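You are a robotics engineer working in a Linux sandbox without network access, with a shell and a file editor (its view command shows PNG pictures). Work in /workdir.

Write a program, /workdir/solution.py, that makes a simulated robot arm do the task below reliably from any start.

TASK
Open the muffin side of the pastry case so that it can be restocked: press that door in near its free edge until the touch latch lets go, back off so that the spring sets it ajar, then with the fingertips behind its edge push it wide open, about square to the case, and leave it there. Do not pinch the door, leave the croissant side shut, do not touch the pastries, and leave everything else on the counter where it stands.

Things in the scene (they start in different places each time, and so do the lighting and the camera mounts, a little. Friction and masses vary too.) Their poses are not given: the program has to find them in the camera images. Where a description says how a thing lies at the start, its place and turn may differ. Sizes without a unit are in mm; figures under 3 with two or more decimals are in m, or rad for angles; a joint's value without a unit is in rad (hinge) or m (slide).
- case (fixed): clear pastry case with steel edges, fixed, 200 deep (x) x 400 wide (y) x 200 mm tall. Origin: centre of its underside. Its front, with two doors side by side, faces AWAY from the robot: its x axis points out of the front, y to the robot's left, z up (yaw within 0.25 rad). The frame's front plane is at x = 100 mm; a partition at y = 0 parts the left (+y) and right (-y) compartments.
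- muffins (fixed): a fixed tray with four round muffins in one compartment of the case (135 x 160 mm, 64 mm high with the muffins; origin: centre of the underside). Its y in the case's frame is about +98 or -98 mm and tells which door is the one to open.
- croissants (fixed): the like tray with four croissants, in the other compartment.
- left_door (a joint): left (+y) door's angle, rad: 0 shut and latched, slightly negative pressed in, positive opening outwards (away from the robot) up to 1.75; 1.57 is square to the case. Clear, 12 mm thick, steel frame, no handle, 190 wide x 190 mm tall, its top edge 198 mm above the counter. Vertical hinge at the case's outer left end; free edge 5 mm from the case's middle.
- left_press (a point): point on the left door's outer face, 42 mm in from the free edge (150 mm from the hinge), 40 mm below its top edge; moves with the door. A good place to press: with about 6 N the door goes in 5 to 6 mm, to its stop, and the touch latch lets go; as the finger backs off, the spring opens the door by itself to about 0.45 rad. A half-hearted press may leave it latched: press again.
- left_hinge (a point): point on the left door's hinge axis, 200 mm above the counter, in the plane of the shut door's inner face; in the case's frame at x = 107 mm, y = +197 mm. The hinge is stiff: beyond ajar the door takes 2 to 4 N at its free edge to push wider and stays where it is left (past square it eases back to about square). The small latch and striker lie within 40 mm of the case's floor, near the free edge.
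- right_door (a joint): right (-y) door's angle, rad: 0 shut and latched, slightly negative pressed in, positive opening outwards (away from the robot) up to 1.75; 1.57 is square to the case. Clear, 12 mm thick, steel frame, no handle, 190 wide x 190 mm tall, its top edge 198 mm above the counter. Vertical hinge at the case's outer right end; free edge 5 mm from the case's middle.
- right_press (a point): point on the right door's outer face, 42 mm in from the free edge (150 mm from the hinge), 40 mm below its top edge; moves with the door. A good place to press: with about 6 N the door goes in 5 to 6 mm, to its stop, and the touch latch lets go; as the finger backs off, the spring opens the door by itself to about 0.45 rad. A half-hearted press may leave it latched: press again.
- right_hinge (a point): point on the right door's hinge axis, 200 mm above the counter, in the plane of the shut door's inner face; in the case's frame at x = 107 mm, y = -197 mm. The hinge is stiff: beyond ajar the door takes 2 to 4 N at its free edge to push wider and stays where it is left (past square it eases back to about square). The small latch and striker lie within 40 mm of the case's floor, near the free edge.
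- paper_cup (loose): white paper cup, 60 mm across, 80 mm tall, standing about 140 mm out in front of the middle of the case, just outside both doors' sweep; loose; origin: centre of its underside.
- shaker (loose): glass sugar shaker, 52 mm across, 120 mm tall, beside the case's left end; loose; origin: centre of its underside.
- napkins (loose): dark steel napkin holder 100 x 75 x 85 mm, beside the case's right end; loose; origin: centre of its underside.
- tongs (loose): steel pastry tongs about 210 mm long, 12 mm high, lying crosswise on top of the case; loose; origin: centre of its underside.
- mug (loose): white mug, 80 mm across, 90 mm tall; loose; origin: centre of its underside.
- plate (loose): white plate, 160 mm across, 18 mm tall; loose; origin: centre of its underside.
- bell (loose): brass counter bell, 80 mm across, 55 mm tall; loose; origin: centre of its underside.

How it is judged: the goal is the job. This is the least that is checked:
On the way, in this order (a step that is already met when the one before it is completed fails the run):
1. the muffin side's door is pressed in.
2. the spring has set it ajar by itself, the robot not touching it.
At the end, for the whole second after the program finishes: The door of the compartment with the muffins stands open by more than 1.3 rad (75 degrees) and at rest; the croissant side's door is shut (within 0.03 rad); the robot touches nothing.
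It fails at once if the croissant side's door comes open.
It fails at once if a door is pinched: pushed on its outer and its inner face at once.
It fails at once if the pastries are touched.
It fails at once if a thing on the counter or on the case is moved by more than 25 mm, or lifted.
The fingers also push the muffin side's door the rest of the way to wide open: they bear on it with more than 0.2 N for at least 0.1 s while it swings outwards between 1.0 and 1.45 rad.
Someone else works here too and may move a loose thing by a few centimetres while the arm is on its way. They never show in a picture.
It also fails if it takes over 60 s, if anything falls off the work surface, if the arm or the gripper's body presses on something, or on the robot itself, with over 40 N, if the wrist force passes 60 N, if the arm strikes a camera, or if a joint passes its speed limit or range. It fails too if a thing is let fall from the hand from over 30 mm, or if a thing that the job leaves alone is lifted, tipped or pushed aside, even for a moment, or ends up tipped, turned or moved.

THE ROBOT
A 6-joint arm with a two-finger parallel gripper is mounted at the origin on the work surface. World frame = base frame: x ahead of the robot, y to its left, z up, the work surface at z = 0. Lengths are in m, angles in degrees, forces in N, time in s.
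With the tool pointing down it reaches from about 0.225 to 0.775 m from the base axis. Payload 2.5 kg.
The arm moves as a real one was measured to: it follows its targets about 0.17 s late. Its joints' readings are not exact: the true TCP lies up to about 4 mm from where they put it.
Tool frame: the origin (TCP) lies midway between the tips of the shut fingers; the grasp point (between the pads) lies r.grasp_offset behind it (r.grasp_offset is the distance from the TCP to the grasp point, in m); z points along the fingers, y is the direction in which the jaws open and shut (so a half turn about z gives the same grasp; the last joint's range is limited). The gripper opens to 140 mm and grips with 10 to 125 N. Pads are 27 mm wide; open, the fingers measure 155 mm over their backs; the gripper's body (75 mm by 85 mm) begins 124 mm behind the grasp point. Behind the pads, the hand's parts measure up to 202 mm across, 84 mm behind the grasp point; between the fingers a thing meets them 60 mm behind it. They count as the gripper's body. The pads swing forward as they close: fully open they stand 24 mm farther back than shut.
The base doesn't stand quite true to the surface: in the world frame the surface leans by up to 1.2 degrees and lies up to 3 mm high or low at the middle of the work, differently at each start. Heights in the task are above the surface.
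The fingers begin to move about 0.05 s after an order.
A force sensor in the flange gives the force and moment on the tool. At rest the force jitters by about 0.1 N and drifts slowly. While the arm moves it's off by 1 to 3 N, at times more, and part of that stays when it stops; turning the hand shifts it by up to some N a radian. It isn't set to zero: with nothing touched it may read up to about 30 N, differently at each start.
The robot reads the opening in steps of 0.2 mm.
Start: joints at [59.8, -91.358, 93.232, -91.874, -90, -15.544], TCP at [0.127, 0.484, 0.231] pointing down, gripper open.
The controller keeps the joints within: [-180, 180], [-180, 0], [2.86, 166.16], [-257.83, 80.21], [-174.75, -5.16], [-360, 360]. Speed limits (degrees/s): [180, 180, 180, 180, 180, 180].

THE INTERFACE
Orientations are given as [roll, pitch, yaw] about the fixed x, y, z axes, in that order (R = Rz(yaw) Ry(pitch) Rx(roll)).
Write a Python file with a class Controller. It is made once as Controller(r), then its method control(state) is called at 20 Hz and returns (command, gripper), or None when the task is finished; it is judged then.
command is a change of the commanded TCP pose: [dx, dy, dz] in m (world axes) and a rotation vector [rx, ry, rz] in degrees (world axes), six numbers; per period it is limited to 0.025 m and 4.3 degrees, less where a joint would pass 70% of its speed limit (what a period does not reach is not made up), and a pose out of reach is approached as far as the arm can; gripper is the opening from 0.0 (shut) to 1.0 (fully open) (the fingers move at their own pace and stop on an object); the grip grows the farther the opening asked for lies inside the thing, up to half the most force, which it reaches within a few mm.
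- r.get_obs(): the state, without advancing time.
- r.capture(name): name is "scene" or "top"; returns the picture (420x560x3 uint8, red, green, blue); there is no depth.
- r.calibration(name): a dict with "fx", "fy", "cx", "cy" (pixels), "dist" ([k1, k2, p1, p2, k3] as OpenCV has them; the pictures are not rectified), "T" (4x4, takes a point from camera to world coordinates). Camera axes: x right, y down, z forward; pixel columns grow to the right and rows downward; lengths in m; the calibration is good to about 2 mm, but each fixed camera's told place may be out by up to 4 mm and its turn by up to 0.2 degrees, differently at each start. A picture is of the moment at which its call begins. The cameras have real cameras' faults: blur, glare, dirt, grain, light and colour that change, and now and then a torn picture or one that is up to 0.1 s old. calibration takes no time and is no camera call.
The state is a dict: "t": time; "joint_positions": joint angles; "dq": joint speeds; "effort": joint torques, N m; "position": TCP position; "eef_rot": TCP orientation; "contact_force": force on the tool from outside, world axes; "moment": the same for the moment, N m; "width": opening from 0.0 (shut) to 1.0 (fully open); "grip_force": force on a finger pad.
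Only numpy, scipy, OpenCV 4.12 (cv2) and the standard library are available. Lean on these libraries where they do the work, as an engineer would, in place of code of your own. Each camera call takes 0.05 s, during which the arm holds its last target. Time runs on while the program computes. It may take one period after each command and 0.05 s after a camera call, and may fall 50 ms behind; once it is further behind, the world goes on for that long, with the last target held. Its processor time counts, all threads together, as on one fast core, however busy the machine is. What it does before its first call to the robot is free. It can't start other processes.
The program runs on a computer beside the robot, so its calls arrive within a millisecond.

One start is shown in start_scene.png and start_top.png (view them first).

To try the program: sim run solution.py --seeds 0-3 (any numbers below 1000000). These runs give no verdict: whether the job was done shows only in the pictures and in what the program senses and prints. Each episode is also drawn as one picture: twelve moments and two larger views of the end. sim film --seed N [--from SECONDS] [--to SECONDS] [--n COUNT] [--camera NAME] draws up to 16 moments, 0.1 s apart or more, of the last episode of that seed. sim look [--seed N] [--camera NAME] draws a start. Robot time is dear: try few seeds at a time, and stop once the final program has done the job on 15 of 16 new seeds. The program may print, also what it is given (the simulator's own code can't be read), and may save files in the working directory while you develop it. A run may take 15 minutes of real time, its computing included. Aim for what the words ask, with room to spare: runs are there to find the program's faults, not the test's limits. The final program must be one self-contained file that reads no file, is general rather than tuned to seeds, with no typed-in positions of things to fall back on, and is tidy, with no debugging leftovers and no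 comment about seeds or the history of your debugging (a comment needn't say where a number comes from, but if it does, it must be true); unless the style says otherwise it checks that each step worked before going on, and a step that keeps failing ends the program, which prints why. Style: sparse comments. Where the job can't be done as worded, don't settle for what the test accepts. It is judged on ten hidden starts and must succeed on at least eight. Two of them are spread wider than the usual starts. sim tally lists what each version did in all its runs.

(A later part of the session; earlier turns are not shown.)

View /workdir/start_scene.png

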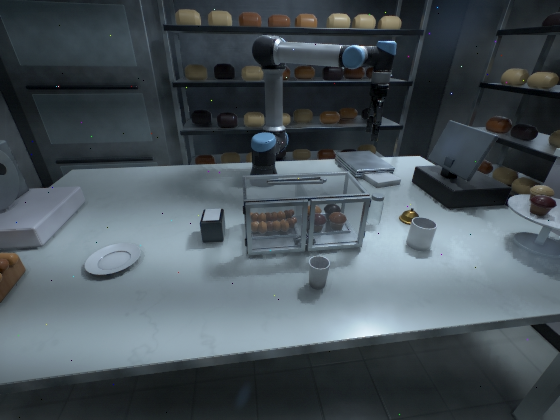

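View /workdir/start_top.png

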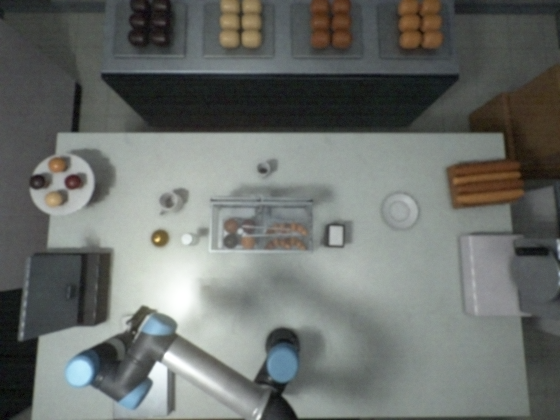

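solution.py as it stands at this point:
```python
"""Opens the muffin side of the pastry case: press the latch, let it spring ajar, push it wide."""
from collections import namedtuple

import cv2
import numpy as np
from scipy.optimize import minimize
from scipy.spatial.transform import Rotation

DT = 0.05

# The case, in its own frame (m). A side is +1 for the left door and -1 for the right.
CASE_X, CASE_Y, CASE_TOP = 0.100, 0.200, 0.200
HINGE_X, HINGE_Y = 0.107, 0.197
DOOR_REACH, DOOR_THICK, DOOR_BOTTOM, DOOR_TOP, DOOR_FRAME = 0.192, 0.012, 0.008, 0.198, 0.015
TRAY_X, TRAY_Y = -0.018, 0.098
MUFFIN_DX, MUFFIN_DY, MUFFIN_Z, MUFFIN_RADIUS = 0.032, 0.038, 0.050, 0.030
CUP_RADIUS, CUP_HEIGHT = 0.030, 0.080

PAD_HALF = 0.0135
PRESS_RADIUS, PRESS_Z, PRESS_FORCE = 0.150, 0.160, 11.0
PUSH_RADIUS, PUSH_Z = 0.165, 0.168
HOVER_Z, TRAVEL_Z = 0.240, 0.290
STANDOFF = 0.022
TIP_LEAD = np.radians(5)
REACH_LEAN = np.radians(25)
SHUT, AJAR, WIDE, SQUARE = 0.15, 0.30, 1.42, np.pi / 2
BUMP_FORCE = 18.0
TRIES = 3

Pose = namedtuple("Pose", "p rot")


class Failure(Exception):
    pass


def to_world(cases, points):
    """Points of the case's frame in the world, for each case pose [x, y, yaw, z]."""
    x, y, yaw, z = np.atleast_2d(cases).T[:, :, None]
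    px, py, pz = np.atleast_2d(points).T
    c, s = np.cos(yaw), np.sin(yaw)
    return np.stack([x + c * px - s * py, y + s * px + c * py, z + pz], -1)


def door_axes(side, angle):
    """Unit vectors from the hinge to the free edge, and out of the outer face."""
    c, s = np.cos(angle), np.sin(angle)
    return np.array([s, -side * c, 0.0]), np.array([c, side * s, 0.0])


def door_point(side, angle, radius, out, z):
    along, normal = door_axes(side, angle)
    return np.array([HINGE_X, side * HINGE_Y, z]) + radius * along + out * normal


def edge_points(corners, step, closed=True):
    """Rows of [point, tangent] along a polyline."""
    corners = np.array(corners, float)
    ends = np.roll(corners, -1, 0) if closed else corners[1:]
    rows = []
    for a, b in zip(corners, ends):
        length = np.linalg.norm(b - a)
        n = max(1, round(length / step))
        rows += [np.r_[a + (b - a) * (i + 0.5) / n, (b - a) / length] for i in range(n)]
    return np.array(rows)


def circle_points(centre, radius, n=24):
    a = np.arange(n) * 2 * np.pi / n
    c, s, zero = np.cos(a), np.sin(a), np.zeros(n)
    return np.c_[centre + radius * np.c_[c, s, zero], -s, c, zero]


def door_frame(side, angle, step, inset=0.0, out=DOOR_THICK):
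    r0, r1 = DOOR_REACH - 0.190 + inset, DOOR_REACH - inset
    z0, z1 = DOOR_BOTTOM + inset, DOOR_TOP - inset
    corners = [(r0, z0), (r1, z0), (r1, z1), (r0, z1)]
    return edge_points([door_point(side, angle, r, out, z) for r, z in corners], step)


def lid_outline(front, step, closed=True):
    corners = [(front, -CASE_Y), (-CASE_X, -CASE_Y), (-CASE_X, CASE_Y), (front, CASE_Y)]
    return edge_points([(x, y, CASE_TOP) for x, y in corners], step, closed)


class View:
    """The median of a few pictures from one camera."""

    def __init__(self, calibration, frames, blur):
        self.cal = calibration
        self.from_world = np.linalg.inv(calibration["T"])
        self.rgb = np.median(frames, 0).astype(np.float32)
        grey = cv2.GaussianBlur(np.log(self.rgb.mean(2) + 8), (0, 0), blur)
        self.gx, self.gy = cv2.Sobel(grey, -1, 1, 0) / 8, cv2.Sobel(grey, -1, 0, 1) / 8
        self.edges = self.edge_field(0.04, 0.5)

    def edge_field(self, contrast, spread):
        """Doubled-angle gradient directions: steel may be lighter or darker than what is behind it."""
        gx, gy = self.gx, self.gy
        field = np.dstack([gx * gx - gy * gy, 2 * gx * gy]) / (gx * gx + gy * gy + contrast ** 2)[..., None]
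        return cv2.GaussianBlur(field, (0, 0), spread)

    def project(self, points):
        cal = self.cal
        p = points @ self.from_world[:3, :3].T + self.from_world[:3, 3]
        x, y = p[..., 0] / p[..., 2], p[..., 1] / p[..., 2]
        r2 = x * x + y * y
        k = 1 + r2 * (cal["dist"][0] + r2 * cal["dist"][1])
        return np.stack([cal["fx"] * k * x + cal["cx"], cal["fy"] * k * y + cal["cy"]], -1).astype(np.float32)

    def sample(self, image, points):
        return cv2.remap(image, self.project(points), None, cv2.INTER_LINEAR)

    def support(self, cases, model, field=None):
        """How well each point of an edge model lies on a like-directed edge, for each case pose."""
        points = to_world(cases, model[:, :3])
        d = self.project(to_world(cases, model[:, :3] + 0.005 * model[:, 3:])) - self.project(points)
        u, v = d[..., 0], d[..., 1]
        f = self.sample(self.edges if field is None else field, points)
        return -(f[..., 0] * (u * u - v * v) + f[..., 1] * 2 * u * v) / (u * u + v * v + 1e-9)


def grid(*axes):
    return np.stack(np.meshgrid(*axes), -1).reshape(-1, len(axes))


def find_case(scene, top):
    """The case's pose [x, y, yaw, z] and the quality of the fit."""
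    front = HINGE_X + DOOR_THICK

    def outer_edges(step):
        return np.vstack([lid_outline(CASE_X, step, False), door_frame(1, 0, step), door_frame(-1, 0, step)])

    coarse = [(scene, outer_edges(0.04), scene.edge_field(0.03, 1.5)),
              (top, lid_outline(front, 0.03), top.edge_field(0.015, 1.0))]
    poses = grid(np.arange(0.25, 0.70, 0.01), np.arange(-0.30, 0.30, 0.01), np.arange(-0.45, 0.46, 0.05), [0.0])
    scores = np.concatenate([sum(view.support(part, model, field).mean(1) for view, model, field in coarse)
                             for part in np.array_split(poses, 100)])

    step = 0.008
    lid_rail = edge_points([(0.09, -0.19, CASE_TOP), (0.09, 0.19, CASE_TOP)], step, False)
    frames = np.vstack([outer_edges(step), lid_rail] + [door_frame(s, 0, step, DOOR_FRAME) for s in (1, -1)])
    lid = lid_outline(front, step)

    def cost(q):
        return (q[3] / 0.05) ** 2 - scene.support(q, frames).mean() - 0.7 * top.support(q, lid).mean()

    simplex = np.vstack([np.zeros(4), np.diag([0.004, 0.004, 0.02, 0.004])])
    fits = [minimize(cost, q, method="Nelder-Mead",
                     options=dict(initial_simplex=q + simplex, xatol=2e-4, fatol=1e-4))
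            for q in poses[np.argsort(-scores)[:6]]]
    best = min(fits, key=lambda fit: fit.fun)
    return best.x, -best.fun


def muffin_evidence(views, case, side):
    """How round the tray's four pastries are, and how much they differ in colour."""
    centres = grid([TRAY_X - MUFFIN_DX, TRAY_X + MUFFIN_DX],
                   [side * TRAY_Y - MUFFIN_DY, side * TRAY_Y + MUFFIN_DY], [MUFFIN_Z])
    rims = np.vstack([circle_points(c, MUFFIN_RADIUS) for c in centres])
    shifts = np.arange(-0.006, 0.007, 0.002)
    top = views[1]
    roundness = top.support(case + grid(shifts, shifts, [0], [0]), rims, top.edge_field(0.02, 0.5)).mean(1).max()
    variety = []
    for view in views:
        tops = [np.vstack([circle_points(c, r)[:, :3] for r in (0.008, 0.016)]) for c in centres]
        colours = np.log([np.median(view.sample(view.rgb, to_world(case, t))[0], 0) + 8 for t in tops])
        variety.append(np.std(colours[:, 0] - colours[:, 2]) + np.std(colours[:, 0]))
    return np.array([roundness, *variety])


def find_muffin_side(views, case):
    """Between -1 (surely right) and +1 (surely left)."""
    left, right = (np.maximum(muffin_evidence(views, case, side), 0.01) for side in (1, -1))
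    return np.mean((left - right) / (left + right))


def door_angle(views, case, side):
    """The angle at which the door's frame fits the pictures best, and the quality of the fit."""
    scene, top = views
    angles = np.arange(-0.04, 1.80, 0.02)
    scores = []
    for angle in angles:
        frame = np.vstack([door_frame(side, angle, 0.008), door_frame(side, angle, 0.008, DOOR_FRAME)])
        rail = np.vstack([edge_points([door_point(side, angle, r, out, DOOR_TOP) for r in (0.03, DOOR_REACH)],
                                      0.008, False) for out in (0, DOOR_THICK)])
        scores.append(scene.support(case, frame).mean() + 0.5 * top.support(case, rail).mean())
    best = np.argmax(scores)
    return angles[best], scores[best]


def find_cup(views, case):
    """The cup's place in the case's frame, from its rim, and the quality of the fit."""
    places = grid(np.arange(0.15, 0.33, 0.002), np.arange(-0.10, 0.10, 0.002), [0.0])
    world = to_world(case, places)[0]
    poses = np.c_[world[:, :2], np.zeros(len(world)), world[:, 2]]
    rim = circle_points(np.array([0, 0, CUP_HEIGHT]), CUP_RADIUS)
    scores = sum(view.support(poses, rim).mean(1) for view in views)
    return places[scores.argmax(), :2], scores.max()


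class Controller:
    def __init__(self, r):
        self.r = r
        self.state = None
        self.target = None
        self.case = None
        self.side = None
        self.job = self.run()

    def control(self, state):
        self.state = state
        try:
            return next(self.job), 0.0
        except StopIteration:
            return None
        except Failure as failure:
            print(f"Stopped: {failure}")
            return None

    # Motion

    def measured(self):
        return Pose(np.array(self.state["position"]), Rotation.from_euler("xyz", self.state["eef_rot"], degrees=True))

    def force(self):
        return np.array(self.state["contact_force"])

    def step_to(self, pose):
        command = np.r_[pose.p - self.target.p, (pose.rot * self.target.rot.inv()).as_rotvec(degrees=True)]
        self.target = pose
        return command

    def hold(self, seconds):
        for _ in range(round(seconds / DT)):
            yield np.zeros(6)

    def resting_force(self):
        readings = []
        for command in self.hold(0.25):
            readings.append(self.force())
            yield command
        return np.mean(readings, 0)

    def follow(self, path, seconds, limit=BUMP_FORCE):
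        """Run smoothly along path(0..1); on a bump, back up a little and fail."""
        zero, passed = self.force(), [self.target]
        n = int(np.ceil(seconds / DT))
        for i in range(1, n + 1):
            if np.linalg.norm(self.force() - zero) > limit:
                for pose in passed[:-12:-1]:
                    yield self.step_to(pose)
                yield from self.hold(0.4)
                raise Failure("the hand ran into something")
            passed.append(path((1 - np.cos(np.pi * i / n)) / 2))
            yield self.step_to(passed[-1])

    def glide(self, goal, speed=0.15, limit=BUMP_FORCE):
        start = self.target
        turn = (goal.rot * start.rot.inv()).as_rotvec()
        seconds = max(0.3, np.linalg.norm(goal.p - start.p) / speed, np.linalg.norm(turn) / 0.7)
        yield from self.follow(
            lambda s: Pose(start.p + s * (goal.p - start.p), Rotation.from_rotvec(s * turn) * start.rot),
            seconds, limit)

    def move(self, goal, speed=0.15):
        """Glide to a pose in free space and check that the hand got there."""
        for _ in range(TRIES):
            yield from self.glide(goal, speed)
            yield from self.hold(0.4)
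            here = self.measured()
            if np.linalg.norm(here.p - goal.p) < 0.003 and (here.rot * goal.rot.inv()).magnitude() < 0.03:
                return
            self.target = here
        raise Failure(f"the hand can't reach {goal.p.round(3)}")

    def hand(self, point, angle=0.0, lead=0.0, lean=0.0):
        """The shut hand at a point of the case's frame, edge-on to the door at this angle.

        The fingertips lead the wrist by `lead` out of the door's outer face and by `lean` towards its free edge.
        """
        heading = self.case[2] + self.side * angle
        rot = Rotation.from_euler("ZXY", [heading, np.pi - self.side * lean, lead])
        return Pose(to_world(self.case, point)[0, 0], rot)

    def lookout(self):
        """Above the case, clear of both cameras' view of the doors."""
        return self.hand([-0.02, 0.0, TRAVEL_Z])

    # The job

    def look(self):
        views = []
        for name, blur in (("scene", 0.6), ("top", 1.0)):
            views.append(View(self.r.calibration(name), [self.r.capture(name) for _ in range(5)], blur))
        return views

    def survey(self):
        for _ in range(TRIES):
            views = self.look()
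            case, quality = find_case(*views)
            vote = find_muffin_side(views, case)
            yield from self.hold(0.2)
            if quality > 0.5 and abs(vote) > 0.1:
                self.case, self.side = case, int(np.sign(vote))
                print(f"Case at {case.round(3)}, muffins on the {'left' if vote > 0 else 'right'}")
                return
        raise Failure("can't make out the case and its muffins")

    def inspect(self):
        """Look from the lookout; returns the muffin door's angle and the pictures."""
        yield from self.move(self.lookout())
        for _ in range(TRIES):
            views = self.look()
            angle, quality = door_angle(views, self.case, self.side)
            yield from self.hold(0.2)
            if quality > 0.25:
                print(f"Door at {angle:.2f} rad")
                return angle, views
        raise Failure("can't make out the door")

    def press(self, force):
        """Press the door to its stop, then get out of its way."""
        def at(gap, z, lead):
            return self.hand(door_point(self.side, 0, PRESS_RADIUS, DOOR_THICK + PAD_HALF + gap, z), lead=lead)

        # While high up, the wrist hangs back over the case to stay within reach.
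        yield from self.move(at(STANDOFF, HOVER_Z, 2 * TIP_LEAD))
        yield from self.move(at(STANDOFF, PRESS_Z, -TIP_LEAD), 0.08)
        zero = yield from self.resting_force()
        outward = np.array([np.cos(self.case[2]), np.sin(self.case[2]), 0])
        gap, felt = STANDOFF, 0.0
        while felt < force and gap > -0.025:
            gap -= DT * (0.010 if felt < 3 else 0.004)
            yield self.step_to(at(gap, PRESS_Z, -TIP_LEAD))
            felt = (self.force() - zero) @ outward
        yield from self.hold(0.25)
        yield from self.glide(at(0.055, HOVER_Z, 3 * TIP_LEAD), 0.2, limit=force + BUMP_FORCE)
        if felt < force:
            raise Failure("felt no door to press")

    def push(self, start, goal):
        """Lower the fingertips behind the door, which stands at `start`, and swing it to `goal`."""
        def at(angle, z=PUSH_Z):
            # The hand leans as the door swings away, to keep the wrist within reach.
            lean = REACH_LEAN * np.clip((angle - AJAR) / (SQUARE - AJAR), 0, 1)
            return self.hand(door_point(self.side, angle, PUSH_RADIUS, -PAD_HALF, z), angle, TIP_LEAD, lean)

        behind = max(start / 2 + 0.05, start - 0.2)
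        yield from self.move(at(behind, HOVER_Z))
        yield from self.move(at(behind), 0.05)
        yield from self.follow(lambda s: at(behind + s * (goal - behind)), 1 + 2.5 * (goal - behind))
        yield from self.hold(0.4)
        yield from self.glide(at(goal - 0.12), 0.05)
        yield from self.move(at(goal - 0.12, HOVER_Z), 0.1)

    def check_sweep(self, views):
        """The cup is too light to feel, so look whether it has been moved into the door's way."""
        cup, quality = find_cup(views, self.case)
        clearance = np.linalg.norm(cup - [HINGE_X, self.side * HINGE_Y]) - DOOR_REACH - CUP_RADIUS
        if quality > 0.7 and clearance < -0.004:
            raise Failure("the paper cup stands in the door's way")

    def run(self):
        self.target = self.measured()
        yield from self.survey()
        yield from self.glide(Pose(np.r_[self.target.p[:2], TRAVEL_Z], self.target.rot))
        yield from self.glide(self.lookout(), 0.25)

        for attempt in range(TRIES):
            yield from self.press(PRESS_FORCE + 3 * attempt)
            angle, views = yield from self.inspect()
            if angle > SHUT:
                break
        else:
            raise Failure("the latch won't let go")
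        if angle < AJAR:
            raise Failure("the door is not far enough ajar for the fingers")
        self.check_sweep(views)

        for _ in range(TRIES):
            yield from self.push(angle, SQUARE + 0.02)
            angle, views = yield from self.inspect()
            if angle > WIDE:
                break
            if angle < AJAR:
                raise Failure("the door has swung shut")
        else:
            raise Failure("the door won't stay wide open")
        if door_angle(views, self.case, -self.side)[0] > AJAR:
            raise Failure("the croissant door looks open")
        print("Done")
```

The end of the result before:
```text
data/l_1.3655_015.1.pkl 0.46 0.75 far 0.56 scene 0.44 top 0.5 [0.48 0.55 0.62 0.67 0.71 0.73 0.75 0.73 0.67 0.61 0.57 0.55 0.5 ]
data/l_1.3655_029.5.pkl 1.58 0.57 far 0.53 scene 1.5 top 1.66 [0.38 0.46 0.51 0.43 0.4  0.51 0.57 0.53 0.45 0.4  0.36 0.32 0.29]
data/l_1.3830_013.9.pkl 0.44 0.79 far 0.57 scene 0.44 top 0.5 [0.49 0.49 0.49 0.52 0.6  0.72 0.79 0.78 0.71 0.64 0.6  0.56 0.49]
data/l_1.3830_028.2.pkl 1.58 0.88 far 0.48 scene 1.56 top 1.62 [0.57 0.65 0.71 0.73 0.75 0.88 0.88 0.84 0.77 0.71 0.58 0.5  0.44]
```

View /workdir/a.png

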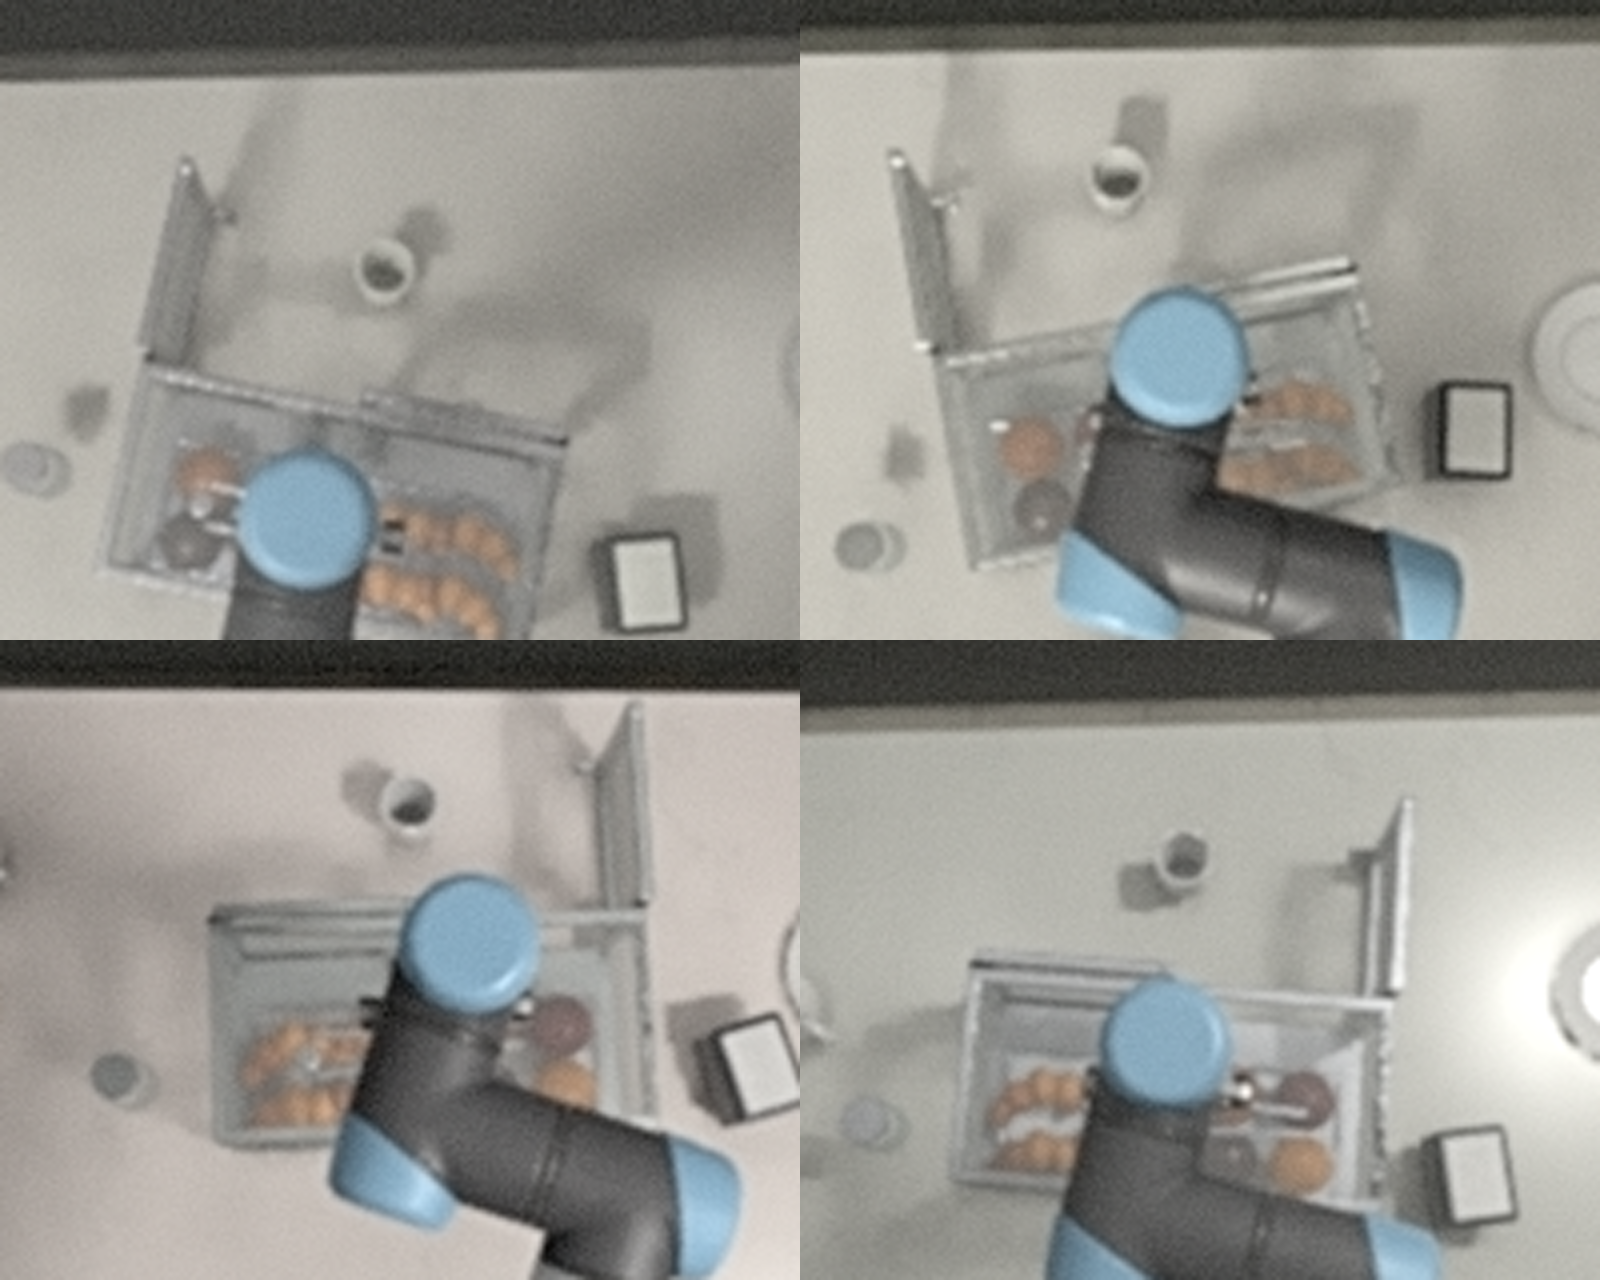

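```bash
cd /workdir; python3 - <<'E'
s=open('solution.py').read()
s=s.replace("        return views\n","        import pickle; pickle.dump((views, self.case, self.side), open('/workdir/data/l_%.4f_%05.1f.pkl' % (views[0].cal['T'][0, 3], self.state['t']), 'wb'))\n        return views\n")
open('dbg.py','w').write(s)
E
sim run dbg.py --seeds 100-101 | grep -v peaks
cat > t3.py <<'E'
from solution import *
import pickle,glob,sys,types
class U(pickle.Unpickler):
    def find_class(s,m,n): return View if n=='View' else super().find_class(m,n)
def sc(v,case,side,mode):
    scene,top=v;A=np.arange(-.04,1.8,.02);a=[];b=[]
    eye=Rotation.from_euler('z',-case[2]).apply(scene.cal['T'][:3,3]-[case[0],case[1],0])
    for angle in A:
        out=DOOR_THICK
        if mode and (eye-door_point(side,angle,0,0,0))@door_axes(side,angle)[1]<0: out=0
        frame = np.vstack([door_frame(side, angle, 0.008,0,out), door_frame(side, angle, 0.008, DOOR_FRAME,out)])
        if mode==2: frame=np.vstack([frame,door_frame(side, angle, 0.008,0,DOOR_THICK-out)])
        rail = np.vstack([edge_points([door_point(side, angle, r, o, DOOR_TOP) for r in (0.03, DOOR_REACH)],0.008, False) for o in (0, DOOR_THICK)])
        w=lambda m:np.hypot(m[:,0]-HINGE_X,m[:,1]-side*HINGE_Y) if mode else None
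        a.append(np.average(scene.support(case, frame)[0],weights=w(frame)));b.append(np.average(top.support(case, rail)[0],weights=w(rail)))
    a=np.array(a);b=np.array(b);s=a+.5*b;k=s.argmax();far=abs(A-A[k])>.2
    return '%.2f q%.2f far%.2f@%.2f s%.2f t%.2f |'%(A[k],s[k],s[far].max(),A[far][s[far].argmax()],A[a.argmax()],A[b.argmax()])
for f in sorted(glob.glob('data/l_*')):
    v,case,side=U(open(f,'rb')).load()
    if case is None: continue
    print(f,side,*[sc(v,case,side,m) for m in range(3)])
E
python3 t3.py
```

```text
seed 100: ran (29.28 s, 1.13 s of it while the program computed)
  printed:
    Case at [ 0.464  0.032 -0.198  0.001], muffins on the left
    Door at 0.40 rad
    Door at 1.48 rad
    Done
seed 101: ran (28.57 s, 1.07 s of it while the program computed)
  printed:
    Case at [ 0.547 -0.027  0.041 -0.007], muffins on the right
    Door at 0.56 rad
    Door at 1.58 rad
    Done
seed 100 drawn, picture: /workdir/pics/film_24_100.png
seed 101 drawn, picture: /workdir/pics/film_24_101.png
2 run
data/l_1.3655_015.1.pkl -1 0.46 q0.75 far0.56@-0.04 s0.44 t0.50 | 0.46 q0.70 far0.58@-0.04 s-0.04 t0.50 | 0.46 q0.74 far0.57@-0.04 s0.44 t0.50 |
data/l_1.3655_029.5.pkl -1 1.58 q0.57 far0.53@-0.04 s1.50 t1.66 | 1.64 q0.60 far0.53@-0.04 s1.56 t1.66 | 1.56 q0.59 far0.54@-0.04 s1.56 t1.66 |
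data/l_1.3778_013.2.pkl -1 0.56 q0.64 far0.37@0.34 s0.42 t0.56 | 0.46 q0.56 far0.31@0.00 s0.42 t0.54 | 0.46 q0.56 far0.31@0.00 s0.42 t0.54 |
data/l_1.3778_026.4.pkl -1 1.58 q0.85 far0.44@1.38 s1.50 t1.60 | 1.58 q0.93 far0.41@-0.02 s1.64 t1.60 | 1.58 q0.94 far0.41@-0.04 s1.58 t1.60 |
data/l_1.3830_013.9.pkl -1 0.44 q0.79 far0.57@1.16 s0.44 t0.50 | 0.44 q0.74 far0.52@1.16 s0.44 t0.50 | 0.46 q0.67 far0.49@-0.04 s0.46 t0.50 |
data/l_1.3830_028.2.pkl -1 1.58 q0.88 far0.48@-0.04 s1.56 t1.62 | 1.64 q0.89 far0.51@1.24 s1.64 t1.62 | 1.58 q0.83 far0.50@-0.04 s1.58 t1.62 |
data/l_1.3959_013.7.pkl 1 0.40 q0.67 far0.61@1.32 s1.32 t0.46 | 1.32 q0.62 far0.56@0.40 s1.32 t0.18 | 0.44 q0.57 far0.55@1.32 s1.32 t0.18 |
data/l_1.3959_027.0.pkl 1 1.48 q1.00 far0.55@-0.02 s1.54 t1.50 | 1.54 q0.99 far0.50@-0.02 s1.54 t1.50 | 1.54 q1.03 far0.49@0.00 s1.54 t1.50 |
```

```bash
cd /workdir; python3 - <<'E'
s=open('solution.py').read()
a=s.index('def door_angle');b=s.index('def find_cup')
s=s[:a]+'''def door_angle(views, shut_views, case, side):
    """A door's angle, from the edges that have come and gone since it was seen shut."""
    def gain(camera, model):
        lever = np.hypot(model[:, 0] - HINGE_X, model[:, 1] - side * HINGE_Y)
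        change = views[camera].support(case, model) - shut_views[camera].support(case, model)
        return np.average(change[0], weights=lever)

    def score(angle):
        step, faces = 0.008, (0, DOOR_THICK)
        frame = [door_frame(side, angle, step, inset, out) for inset in (0, DOOR_FRAME) for out in faces]
        rail = [edge_points([door_point(side, angle, r, out, DOOR_TOP) for r in (0.03, DOOR_REACH)], step, False)
                for out in faces]
        return gain(0, np.vstack(frame)) + 0.7 * gain(1, np.vstack(rail))

    angles = np.arange(0, 1.80, 0.02)
    scores = gaussian_filter1d([score(angle) for angle in angles], 1.5)
    best = scores.argmax()
    print(np.round([angles[best],scores[best],scores[0],scores[abs(angles-angles[best])>.2].max()],2)) #DBG
    return angles[best] if scores[best] - scores[0] > 0.25 else 0.0


'''+s[b:]
s=s.replace("from scipy.optimize","from scipy.ndimage import gaussian_filter1d\nfrom scipy.optimize")
open('solution.py','w').write(s)
E
cat > t3.py <<'E'
from solution import *
import pickle,glob,time
class U(pickle.Unpickler):
    def find_class(s,m,n): return View if n=='View' else super().find_class(m,n)
for f in sorted(glob.glob('data/l_*')):
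    v,case,side=U(open(f,'rb')).load()
    if case is None: v0=v;continue
    print(f);t=time.time()
    for s in(side,-side):door_angle(v,v0,case,s)
print(time.time()-t)
E
python3 t3.py
```

```text
data/l_1.3655_015.1.pkl
[ 0.46  0.72 -0.32  0.19]
[ 0.58  0.01 -0.01  0.  ]
data/l_1.3655_029.5.pkl
[ 1.6   0.51 -0.55  0.27]
[ 0.6   0.   -0.01  0.  ]
data/l_1.3778_013.2.pkl
[ 0.58  0.47 -0.35  0.13]
[ 0.12  0.07 -0.06  0.04]
data/l_1.3778_026.4.pkl
[ 1.58  0.87 -0.25  0.18]
[ 0.12  0.08 -0.06  0.04]
data/l_1.3830_013.9.pkl
[ 0.48  0.78 -0.28  0.14]
[0.44 0.14 0.06 0.1 ]
data/l_1.3830_028.2.pkl
[ 1.6   0.87 -0.22  0.18]
[0.42 0.14 0.05 0.07]
data/l_1.3959_013.7.pkl
[ 0.46  0.46 -0.18  0.21]
[0.08 0.13 0.11 0.1 ]
data/l_1.3959_027.0.pkl
[ 1.54  1.   -0.15  0.16]
[0.1  0.15 0.11 0.1 ]
0.945629358291626
```

```bash
cd /workdir; python3 - <<'E'
s=open('solution.py').read()
s=''.join(l for l in s.splitlines(True) if '#DBG' not in l)
def rep(a,b):
    global s
    assert s.count(a)==1,a
    s=s.replace(a,b)
rep("    return angles[best] if scores[best] - scores[0] > 0.25 else 0.0","    moved = scores[best] > 0.2 and scores[best] - scores[0] > 0.3\n    return angles[best] if moved else 0.0")
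a=s.index("        for _ in range(TRIES):\n            views = self.look()\n            angle");b=s.index("    def press")
s=s[:a]+'''        views = self.look()
        angle = door_angle(views, self.shut_views, self.case, self.side)
        print(f"Door at {angle:.2f} rad")
        yield from self.hold(0.2)
        return angle, views

'''+s[b:]
rep("        self.side = None\n","        self.side = None\n        self.shut_views = None\n")
rep("self.case, self.side = case, int(np.sign(vote))","self.case, self.side, self.shut_views = case, int(np.sign(vote)), views")
rep("SHUT, AJAR, WIDE, SQUARE = 0.15, 0.30, 1.42, np.pi / 2","SHUT, AJAR, SPRUNG, WIDE, SQUARE = 0.15, 0.30, 0.45, 1.42, np.pi / 2")
rep("""        for _ in range(TRIES):
            yield from self.push(angle, SQUARE + 0.02)
""","""        angle = min(angle, SPRUNG)
        for attempt in range(TRIES):
            yield from self.push(angle, SQUARE + 0.02 + 0.05 * attempt)
""")
rep("""raise Failure("the door has swung shut")""","""raise Failure("can't see the door open after the push")""")
rep("door_angle(views, self.case, -self.side)[0] > AJAR","door_angle(views, self.shut_views, self.case, -self.side) > AJAR")
open('solution.py','w').write(s)
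E
sim run solution.py --seeds 200-207 | grep -v drawn
```

```text
seed 200: ran (30.07 s, 1.52 s of it while the program computed)
  peaks (forces smoothed over 0.04 s; joint_speed as a share of its limit): {'wrist_N': 16.69, 'joint_speed': 0.29}
  printed:
    Case at [ 0.473  0.094 -0.158  0.001], muffins on the left
    Door at 0.44 rad
    Door at 1.60 rad
    Done
seed 201: ran (30.46 s, 1.61 s of it while the program computed)
  peaks (forces smoothed over 0.04 s; joint_speed as a share of its limit): {'wrist_N': 16.3, 'joint_speed': 0.35}
  printed:
    Case at [ 0.483 -0.066  0.083  0.   ], muffins on the left
    Door at 0.44 rad
    Door at 1.54 rad
    Done
seed 202: ran (30.68 s, 1.53 s of it while the program computed)
  peaks (forces smoothed over 0.04 s; joint_speed as a share of its limit): {'wrist_N': 17.23, 'joint_speed': 0.37}
  printed:
    Case at [ 0.448 -0.078  0.109 -0.002], muffins on the right
    Door at 0.46 rad
    Door at 1.58 rad
    Done
seed 203: ran (29.94 s, 1.49 s of it while the program computed)
  peaks (forces smoothed over 0.04 s; joint_speed as a share of its limit): {'wrist_N': 15.14, 'joint_speed': 0.29}
  printed:
    Case at [ 0.536  0.081 -0.142 -0.   ], muffins on the left
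    Door at 0.46 rad
    Door at 1.62 rad
    Done
seed 204: ran (29.34 s, 1.54 s of it while the program computed)
  peaks (forces smoothed over 0.04 s; joint_speed as a share of its limit): {'wrist_N': 14.68, 'joint_speed': 0.29}
  printed:
    Case at [ 0.526  0.089 -0.122  0.003], muffins on the left
    Door at 0.48 rad
    Door at 1.54 rad
    Done
seed 205: ran (29.77 s, 1.52 s of it while the program computed)
  peaks (forces smoothed over 0.04 s; joint_speed as a share of its limit): {'wrist_N': 18.0, 'joint_speed': 0.39}
  printed:
    Case at [ 0.445 -0.123 -0.149  0.003], muffins on the left
    Door at 0.44 rad
    Door at 1.58 rad
    Done
seed 206: ran (29.41 s, 1.61 s of it while the program computed)
  peaks (forces smoothed over 0.04 s; joint_speed as a share of its limit): {'wrist_N': 17.26, 'joint_speed': 0.3}
  printed:
    Case at [ 0.503  0.06  -0.097 -0.004], muffins on the right
    Door at 0.48 rad
    Door at 1.56 rad
    Done
seed 207: ran (28.76 s, 1.26 s of it while the program computed)
  peaks (forces smoothed over 0.04 s; joint_speed as a share of its limit): {'wrist_N': 15.38, 'joint_speed': 0.36}
  printed:
    Case at [ 0.463 -0.065  0.039  0.003], muffins on the right
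    Door at 0.48 rad
    Door at 1.54 rad
    Done
8 run
```

```bash
cd /workdir; sim run solution.py --seeds 208-215 | grep -v drawn; sim tally; python3 - <<'E'
import cv2,numpy as np,glob
T=[]
for s in range(200,216):
    im=cv2.imread(glob.glob(f'pics/film_*_{s}.png')[0])
    t=np.hstack([im[800:980,170:450],im[840:1020,750:1060]]);t=cv2.resize(t,None,fx=1.5,fy=1.5,interpolation=cv2.INTER_CUBIC)
    cv2.putText(t,str(s),(5,22),0,.8,(0,255,255),2);T.append(t)
for n,k in(('a',0),('b',8)): cv2.imwrite(n+'.png',np.hstack([np.vstack(T[k:k+4]),np.vstack(T[k+4:k+8])]))
E
```

View /workdir/a.png

View /workdir/b.png

```text
seed 208: ran (29.75 s, 1.75 s of it while the program computed)
  peaks (forces smoothed over 0.04 s; joint_speed as a share of its limit): {'wrist_N': 17.24, 'joint_speed': 0.29}
  printed:
    Case at [0.48  0.112 0.031 0.003], muffins on the right
    Door at 0.44 rad
    Door at 1.58 rad
    Done
seed 209: ran (28.82 s, 1.57 s of it while the program computed)
  peaks (forces smoothed over 0.04 s; joint_speed as a share of its limit): {'wrist_N': 17.53, 'joint_speed': 0.3}
  printed:
    Case at [ 0.488  0.062 -0.243  0.003], muffins on the right
    Door at 0.50 rad
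    Door at 1.60 rad
    Done
seed 210: ran (31.17 s, 1.62 s of it while the program computed)
  peaks (forces smoothed over 0.04 s; joint_speed as a share of its limit): {'wrist_N': 16.42, 'joint_speed': 0.34}
  printed:
    Case at [ 0.456 -0.001  0.062  0.005], muffins on the right
    Door at 0.40 rad
    Door at 1.56 rad
    Done
seed 211: ran (29.27 s, 1.62 s of it while the program computed)
  peaks (forces smoothed over 0.04 s; joint_speed as a share of its limit): {'wrist_N': 18.02, 'joint_speed': 0.33}
  printed:
    Case at [ 0.499 -0.036  0.079 -0.004], muffins on the left
    Door at 0.50 rad
    Door at 1.58 rad
    Done
seed 212: ran (29.79 s, 1.44 s of it while the program computed)
  peaks (forces smoothed over 0.04 s; joint_speed as a share of its limit): {'wrist_N': 18.06, 'joint_speed': 0.35}
  printed:
    Case at [0.434 0.023 0.162 0.004], muffins on the right
    Door at 0.54 rad
    Door at 1.56 rad
    Done
seed 213: ran (28.97 s, 1.57 s of it while the program computed)
  peaks (forces smoothed over 0.04 s; joint_speed as a share of its limit): {'wrist_N': 17.6, 'joint_speed': 0.35}
  printed:
    Case at [ 0.463 -0.041 -0.042 -0.005], muffins on the left
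    Door at 0.46 rad
    Door at 1.58 rad
    Done
seed 214: ran (29.42 s, 1.52 s of it while the program computed)
  peaks (forces smoothed over 0.04 s; joint_speed as a share of its limit): {'wrist_N': 16.96, 'joint_speed': 0.38}
  printed:
    Case at [ 0.403 -0.03   0.21  -0.004], muffins on the right
    Door at 0.48 rad
    Door at 1.58 rad
    Done
seed 215: ran (29.63 s, 1.43 s of it while the program computed)
  peaks (forces smoothed over 0.04 s; joint_speed as a share of its limit): {'wrist_N': 16.9, 'joint_speed': 0.35}
  printed:
    Case at [ 0.452 -0.016  0.19   0.   ], muffins on the left
    Door at 0.46 rad
    Door at 1.54 rad
    Done
8 run
version 1, grab.py: 4 runs, on seeds 0-3; peak wrist force 0 N, highest fall 0 mm, largest shift of a thing to be left alone 0 mm
version 2, grab.py: 12 runs, on seeds 4-15; peak wrist force 0 N, highest fall 0 mm, largest shift of a thing to be left alone 0 mm
version 3, solution.py: 2 runs, on seeds 3-4; peak wrist force 18 N, highest fall 0 mm, largest shift of a thing to be left alone 0 mm
version 4, solution.py: 4 runs, on seeds 100-103; peak wrist force 18 N, highest fall 0 mm, largest shift of a thing to be left alone 0 mm
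version 5, dbg.py: 2 runs, on seeds 100-101; peak wrist force 18 N, highest fall 0 mm, largest shift of a thing to be left alone 0 mm
version 6, solution.py as it stands: 16 runs, on seeds 200-215; peak wrist force 18 N, highest fall 0 mm, largest shift of a thing to be left alone 0 mm
```

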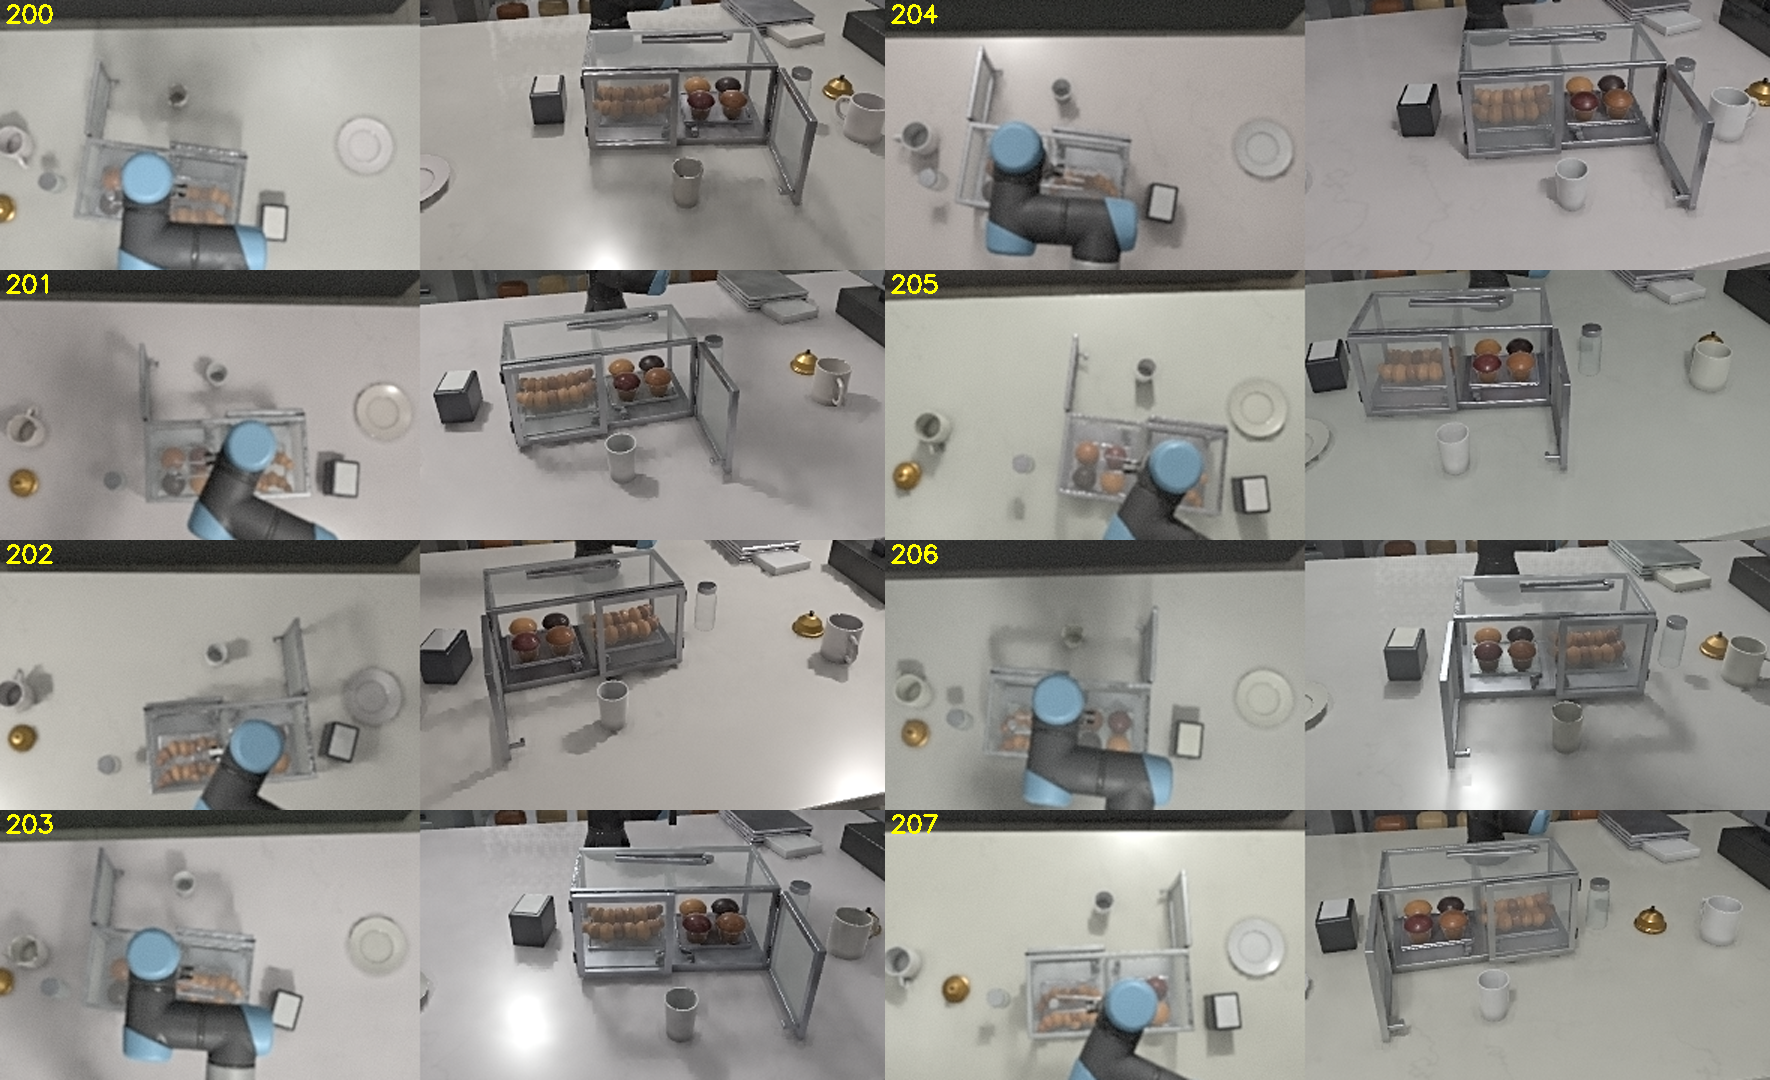

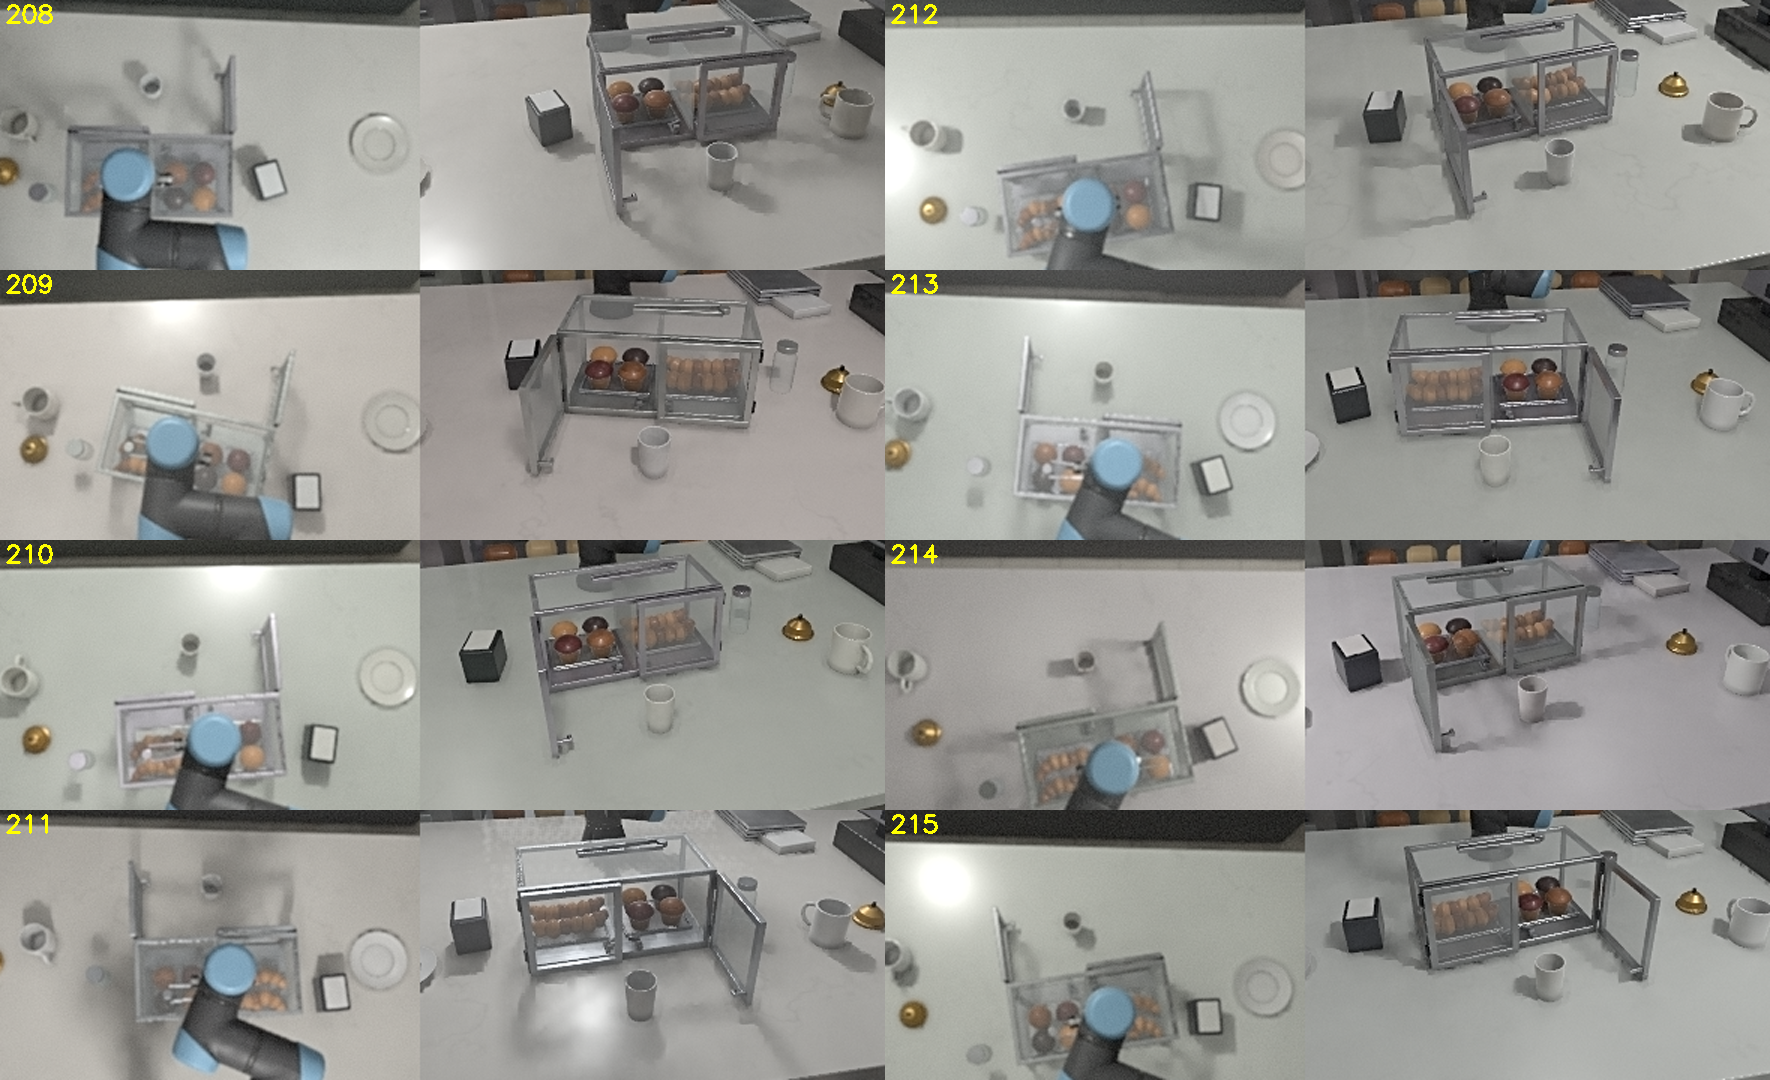

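```bash
cd /workdir; grep -nE "DBG|pickle|open\(|seed|print" solution.py; sed -n '/^class Controller/,$p' solution.py; rm -rf dbg.py grab.py t?.py v.py vis*.py poses*.npy a.png b.png data __pycache__; ls
```

```text
227:            print(f"Stopped: {failure}")
315:                print(f"Case at {case.round(3)}, muffins on the {'left' if vote > 0 else 'right'}")
324:        print(f"Door at {angle:.2f} rad")
399:        print("Done")
class Controller:
    def __init__(self, r):
        self.r = r
        self.state = None
        self.target = None
        self.case = None
        self.side = None
        self.shut_views = None
        self.job = self.run()

    def control(self, state):
        self.state = state
        try:
            return next(self.job), 0.0
        except StopIteration:
            return None
        except Failure as failure:
            print(f"Stopped: {failure}")
            return None

    # Motion

    def measured(self):
        return Pose(np.array(self.state["position"]), Rotation.from_euler("xyz", self.state["eef_rot"], degrees=True))

    def force(self):
        return np.array(self.state["contact_force"])

    def step_to(self, pose):
        command = np.r_[pose.p - self.target.p, (pose.rot * self.target.rot.inv()).as_rotvec(degrees=True)]
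        self.target = pose
        return command

    def hold(self, seconds):
        for _ in range(round(seconds / DT)):
            yield np.zeros(6)

    def resting_force(self):
        readings = []
        for command in self.hold(0.25):
            readings.append(self.force())
            yield command
        return np.mean(readings, 0)

    def follow(self, path, seconds, limit=BUMP_FORCE):
        """Run smoothly along path(0..1); on a bump, back up a little and fail."""
        zero, passed = self.force(), [self.target]
        n = int(np.ceil(seconds / DT))
        for i in range(1, n + 1):
            if np.linalg.norm(self.force() - zero) > limit:
                for pose in passed[:-12:-1]:
                    yield self.step_to(pose)
                yield from self.hold(0.4)
                raise Failure("the hand ran into something")
            passed.append(path((1 - np.cos(np.pi * i / n)) / 2))
            yield self.step_to(passed[-1])

    def glide(self, goal, speed=0.15, limit=BUMP_FORCE):
        start = self.target
        turn = (goal.rot * start.rot.inv()).as_rotvec()
        seconds = max(0.3, np.linalg.norm(goal.p - start.p) / speed, np.linalg.norm(turn) / 0.7)
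        yield from self.follow(
            lambda s: Pose(start.p + s * (goal.p - start.p), Rotation.from_rotvec(s * turn) * start.rot),
            seconds, limit)

    def move(self, goal, speed=0.15):
        """Glide to a pose in free space and check that the hand got there."""
        for _ in range(TRIES):
            yield from self.glide(goal, speed)
            yield from self.hold(0.4)
            here = self.measured()
            if np.linalg.norm(here.p - goal.p) < 0.003 and (here.rot * goal.rot.inv()).magnitude() < 0.03:
                return
            self.target = here
        raise Failure(f"the hand can't reach {goal.p.round(3)}")

    def hand(self, point, angle=0.0, lead=0.0, lean=0.0):
        """The shut hand at a point of the case's frame, edge-on to the door at this angle.

        The fingertips lead the wrist by `lead` out of the door's outer face and by `lean` towards its free edge.
        """
        heading = self.case[2] + self.side * angle
        rot = Rotation.from_euler("ZXY", [heading, np.pi - self.side * lean, lead])
        return Pose(to_world(self.case, point)[0, 0], rot)

    def lookout(self):
        """Above the case, clear of both cameras' view of the doors."""
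        return self.hand([-0.02, 0.0, TRAVEL_Z])

    # The job

    def look(self):
        views = []
        for name, blur in (("scene", 0.6), ("top", 1.0)):
            views.append(View(self.r.calibration(name), [self.r.capture(name) for _ in range(5)], blur))
        return views

    def survey(self):
        for _ in range(TRIES):
            views = self.look()
            case, quality = find_case(*views)
            vote = find_muffin_side(views, case)
            yield from self.hold(0.2)
            if quality > 0.5 and abs(vote) > 0.1:
                self.case, self.side, self.shut_views = case, int(np.sign(vote)), views
                print(f"Case at {case.round(3)}, muffins on the {'left' if vote > 0 else 'right'}")
                return
        raise Failure("can't make out the case and its muffins")

    def inspect(self):
        """Look from the lookout; returns the muffin door's angle and the pictures."""
        yield from self.move(self.lookout())
        views = self.look()
        angle = door_angle(views, self.shut_views, self.case, self.side)
        print(f"Door at {angle:.2f} rad")
        yield from self.hold(0.2)
        return angle, views

    def press(self, force):
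        """Press the door to its stop, then get out of its way."""
        def at(gap, z, lead):
            return self.hand(door_point(self.side, 0, PRESS_RADIUS, DOOR_THICK + PAD_HALF + gap, z), lead=lead)

        # While high up, the wrist hangs back over the case to stay within reach.
        yield from self.move(at(STANDOFF, HOVER_Z, 2 * TIP_LEAD))
        yield from self.move(at(STANDOFF, PRESS_Z, -TIP_LEAD), 0.08)
        zero = yield from self.resting_force()
        outward = np.array([np.cos(self.case[2]), np.sin(self.case[2]), 0])
        gap, felt = STANDOFF, 0.0
        while felt < force and gap > -0.025:
            gap -= DT * (0.010 if felt < 3 else 0.004)
            yield self.step_to(at(gap, PRESS_Z, -TIP_LEAD))
            felt = (self.force() - zero) @ outward
        yield from self.hold(0.25)
        yield from self.glide(at(0.055, HOVER_Z, 3 * TIP_LEAD), 0.2, limit=force + BUMP_FORCE)
        if felt < force:
            raise Failure("felt no door to press")

    def push(self, start, goal):
        """Lower the fingertips behind the door, which stands at `start`, and swing it to `goal`."""
        def at(angle, z=PUSH_Z):
            # The hand leans as the door swings away, to keep the wrist within reach.
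            lean = REACH_LEAN * np.clip((angle - AJAR) / (SQUARE - AJAR), 0, 1)
            return self.hand(door_point(self.side, angle, PUSH_RADIUS, -PAD_HALF, z), angle, TIP_LEAD, lean)

        behind = max(start / 2 + 0.05, start - 0.2)
        yield from self.move(at(behind, HOVER_Z))
        yield from self.move(at(behind), 0.05)
        yield from self.follow(lambda s: at(behind + s * (goal - behind)), 1 + 2.5 * (goal - behind))
        yield from self.hold(0.4)
        yield from self.glide(at(goal - 0.12), 0.05)
        yield from self.move(at(goal - 0.12, HOVER_Z), 0.1)

    def check_sweep(self, views):
        """The cup is too light to feel, so look whether it has been moved into the door's way."""
        cup, quality = find_cup(views, self.case)
        clearance = np.linalg.norm(cup - [HINGE_X, self.side * HINGE_Y]) - DOOR_REACH - CUP_RADIUS
        if quality > 0.7 and clearance < -0.004:
            raise Failure("the paper cup stands in the door's way")

    def run(self):
        self.target = self.measured()
        yield from self.survey()
        yield from self.glide(Pose(np.r_[self.target.p[:2], TRAVEL_Z], self.target.rot))
        yield from self.glide(self.lookout(), 0.25)

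        for attempt in range(TRIES):
            yield from self.press(PRESS_FORCE + 3 * attempt)
            angle, views = yield from self.inspect()
            if angle > SHUT:
                break
        else:
            raise Failure("the latch won't let go")
        if angle < AJAR:
            raise Failure("the door is not far enough ajar for the fingers")
        self.check_sweep(views)

        angle = min(angle, SPRUNG)
        for attempt in range(TRIES):
            yield from self.push(angle, SQUARE + 0.02 + 0.05 * attempt)
            angle, views = yield from self.inspect()
            if angle > WIDE:
                break
            if angle < AJAR:
                raise Failure("can't see the door open after the push")
        else:
            raise Failure("the door won't stay wide open")
        if door_angle(views, self.shut_views, self.case, -self.side) > AJAR:
            raise Failure("the croissant door looks open")
        print("Done")
pics
solution.py
start_scene.png
start_top.png
```

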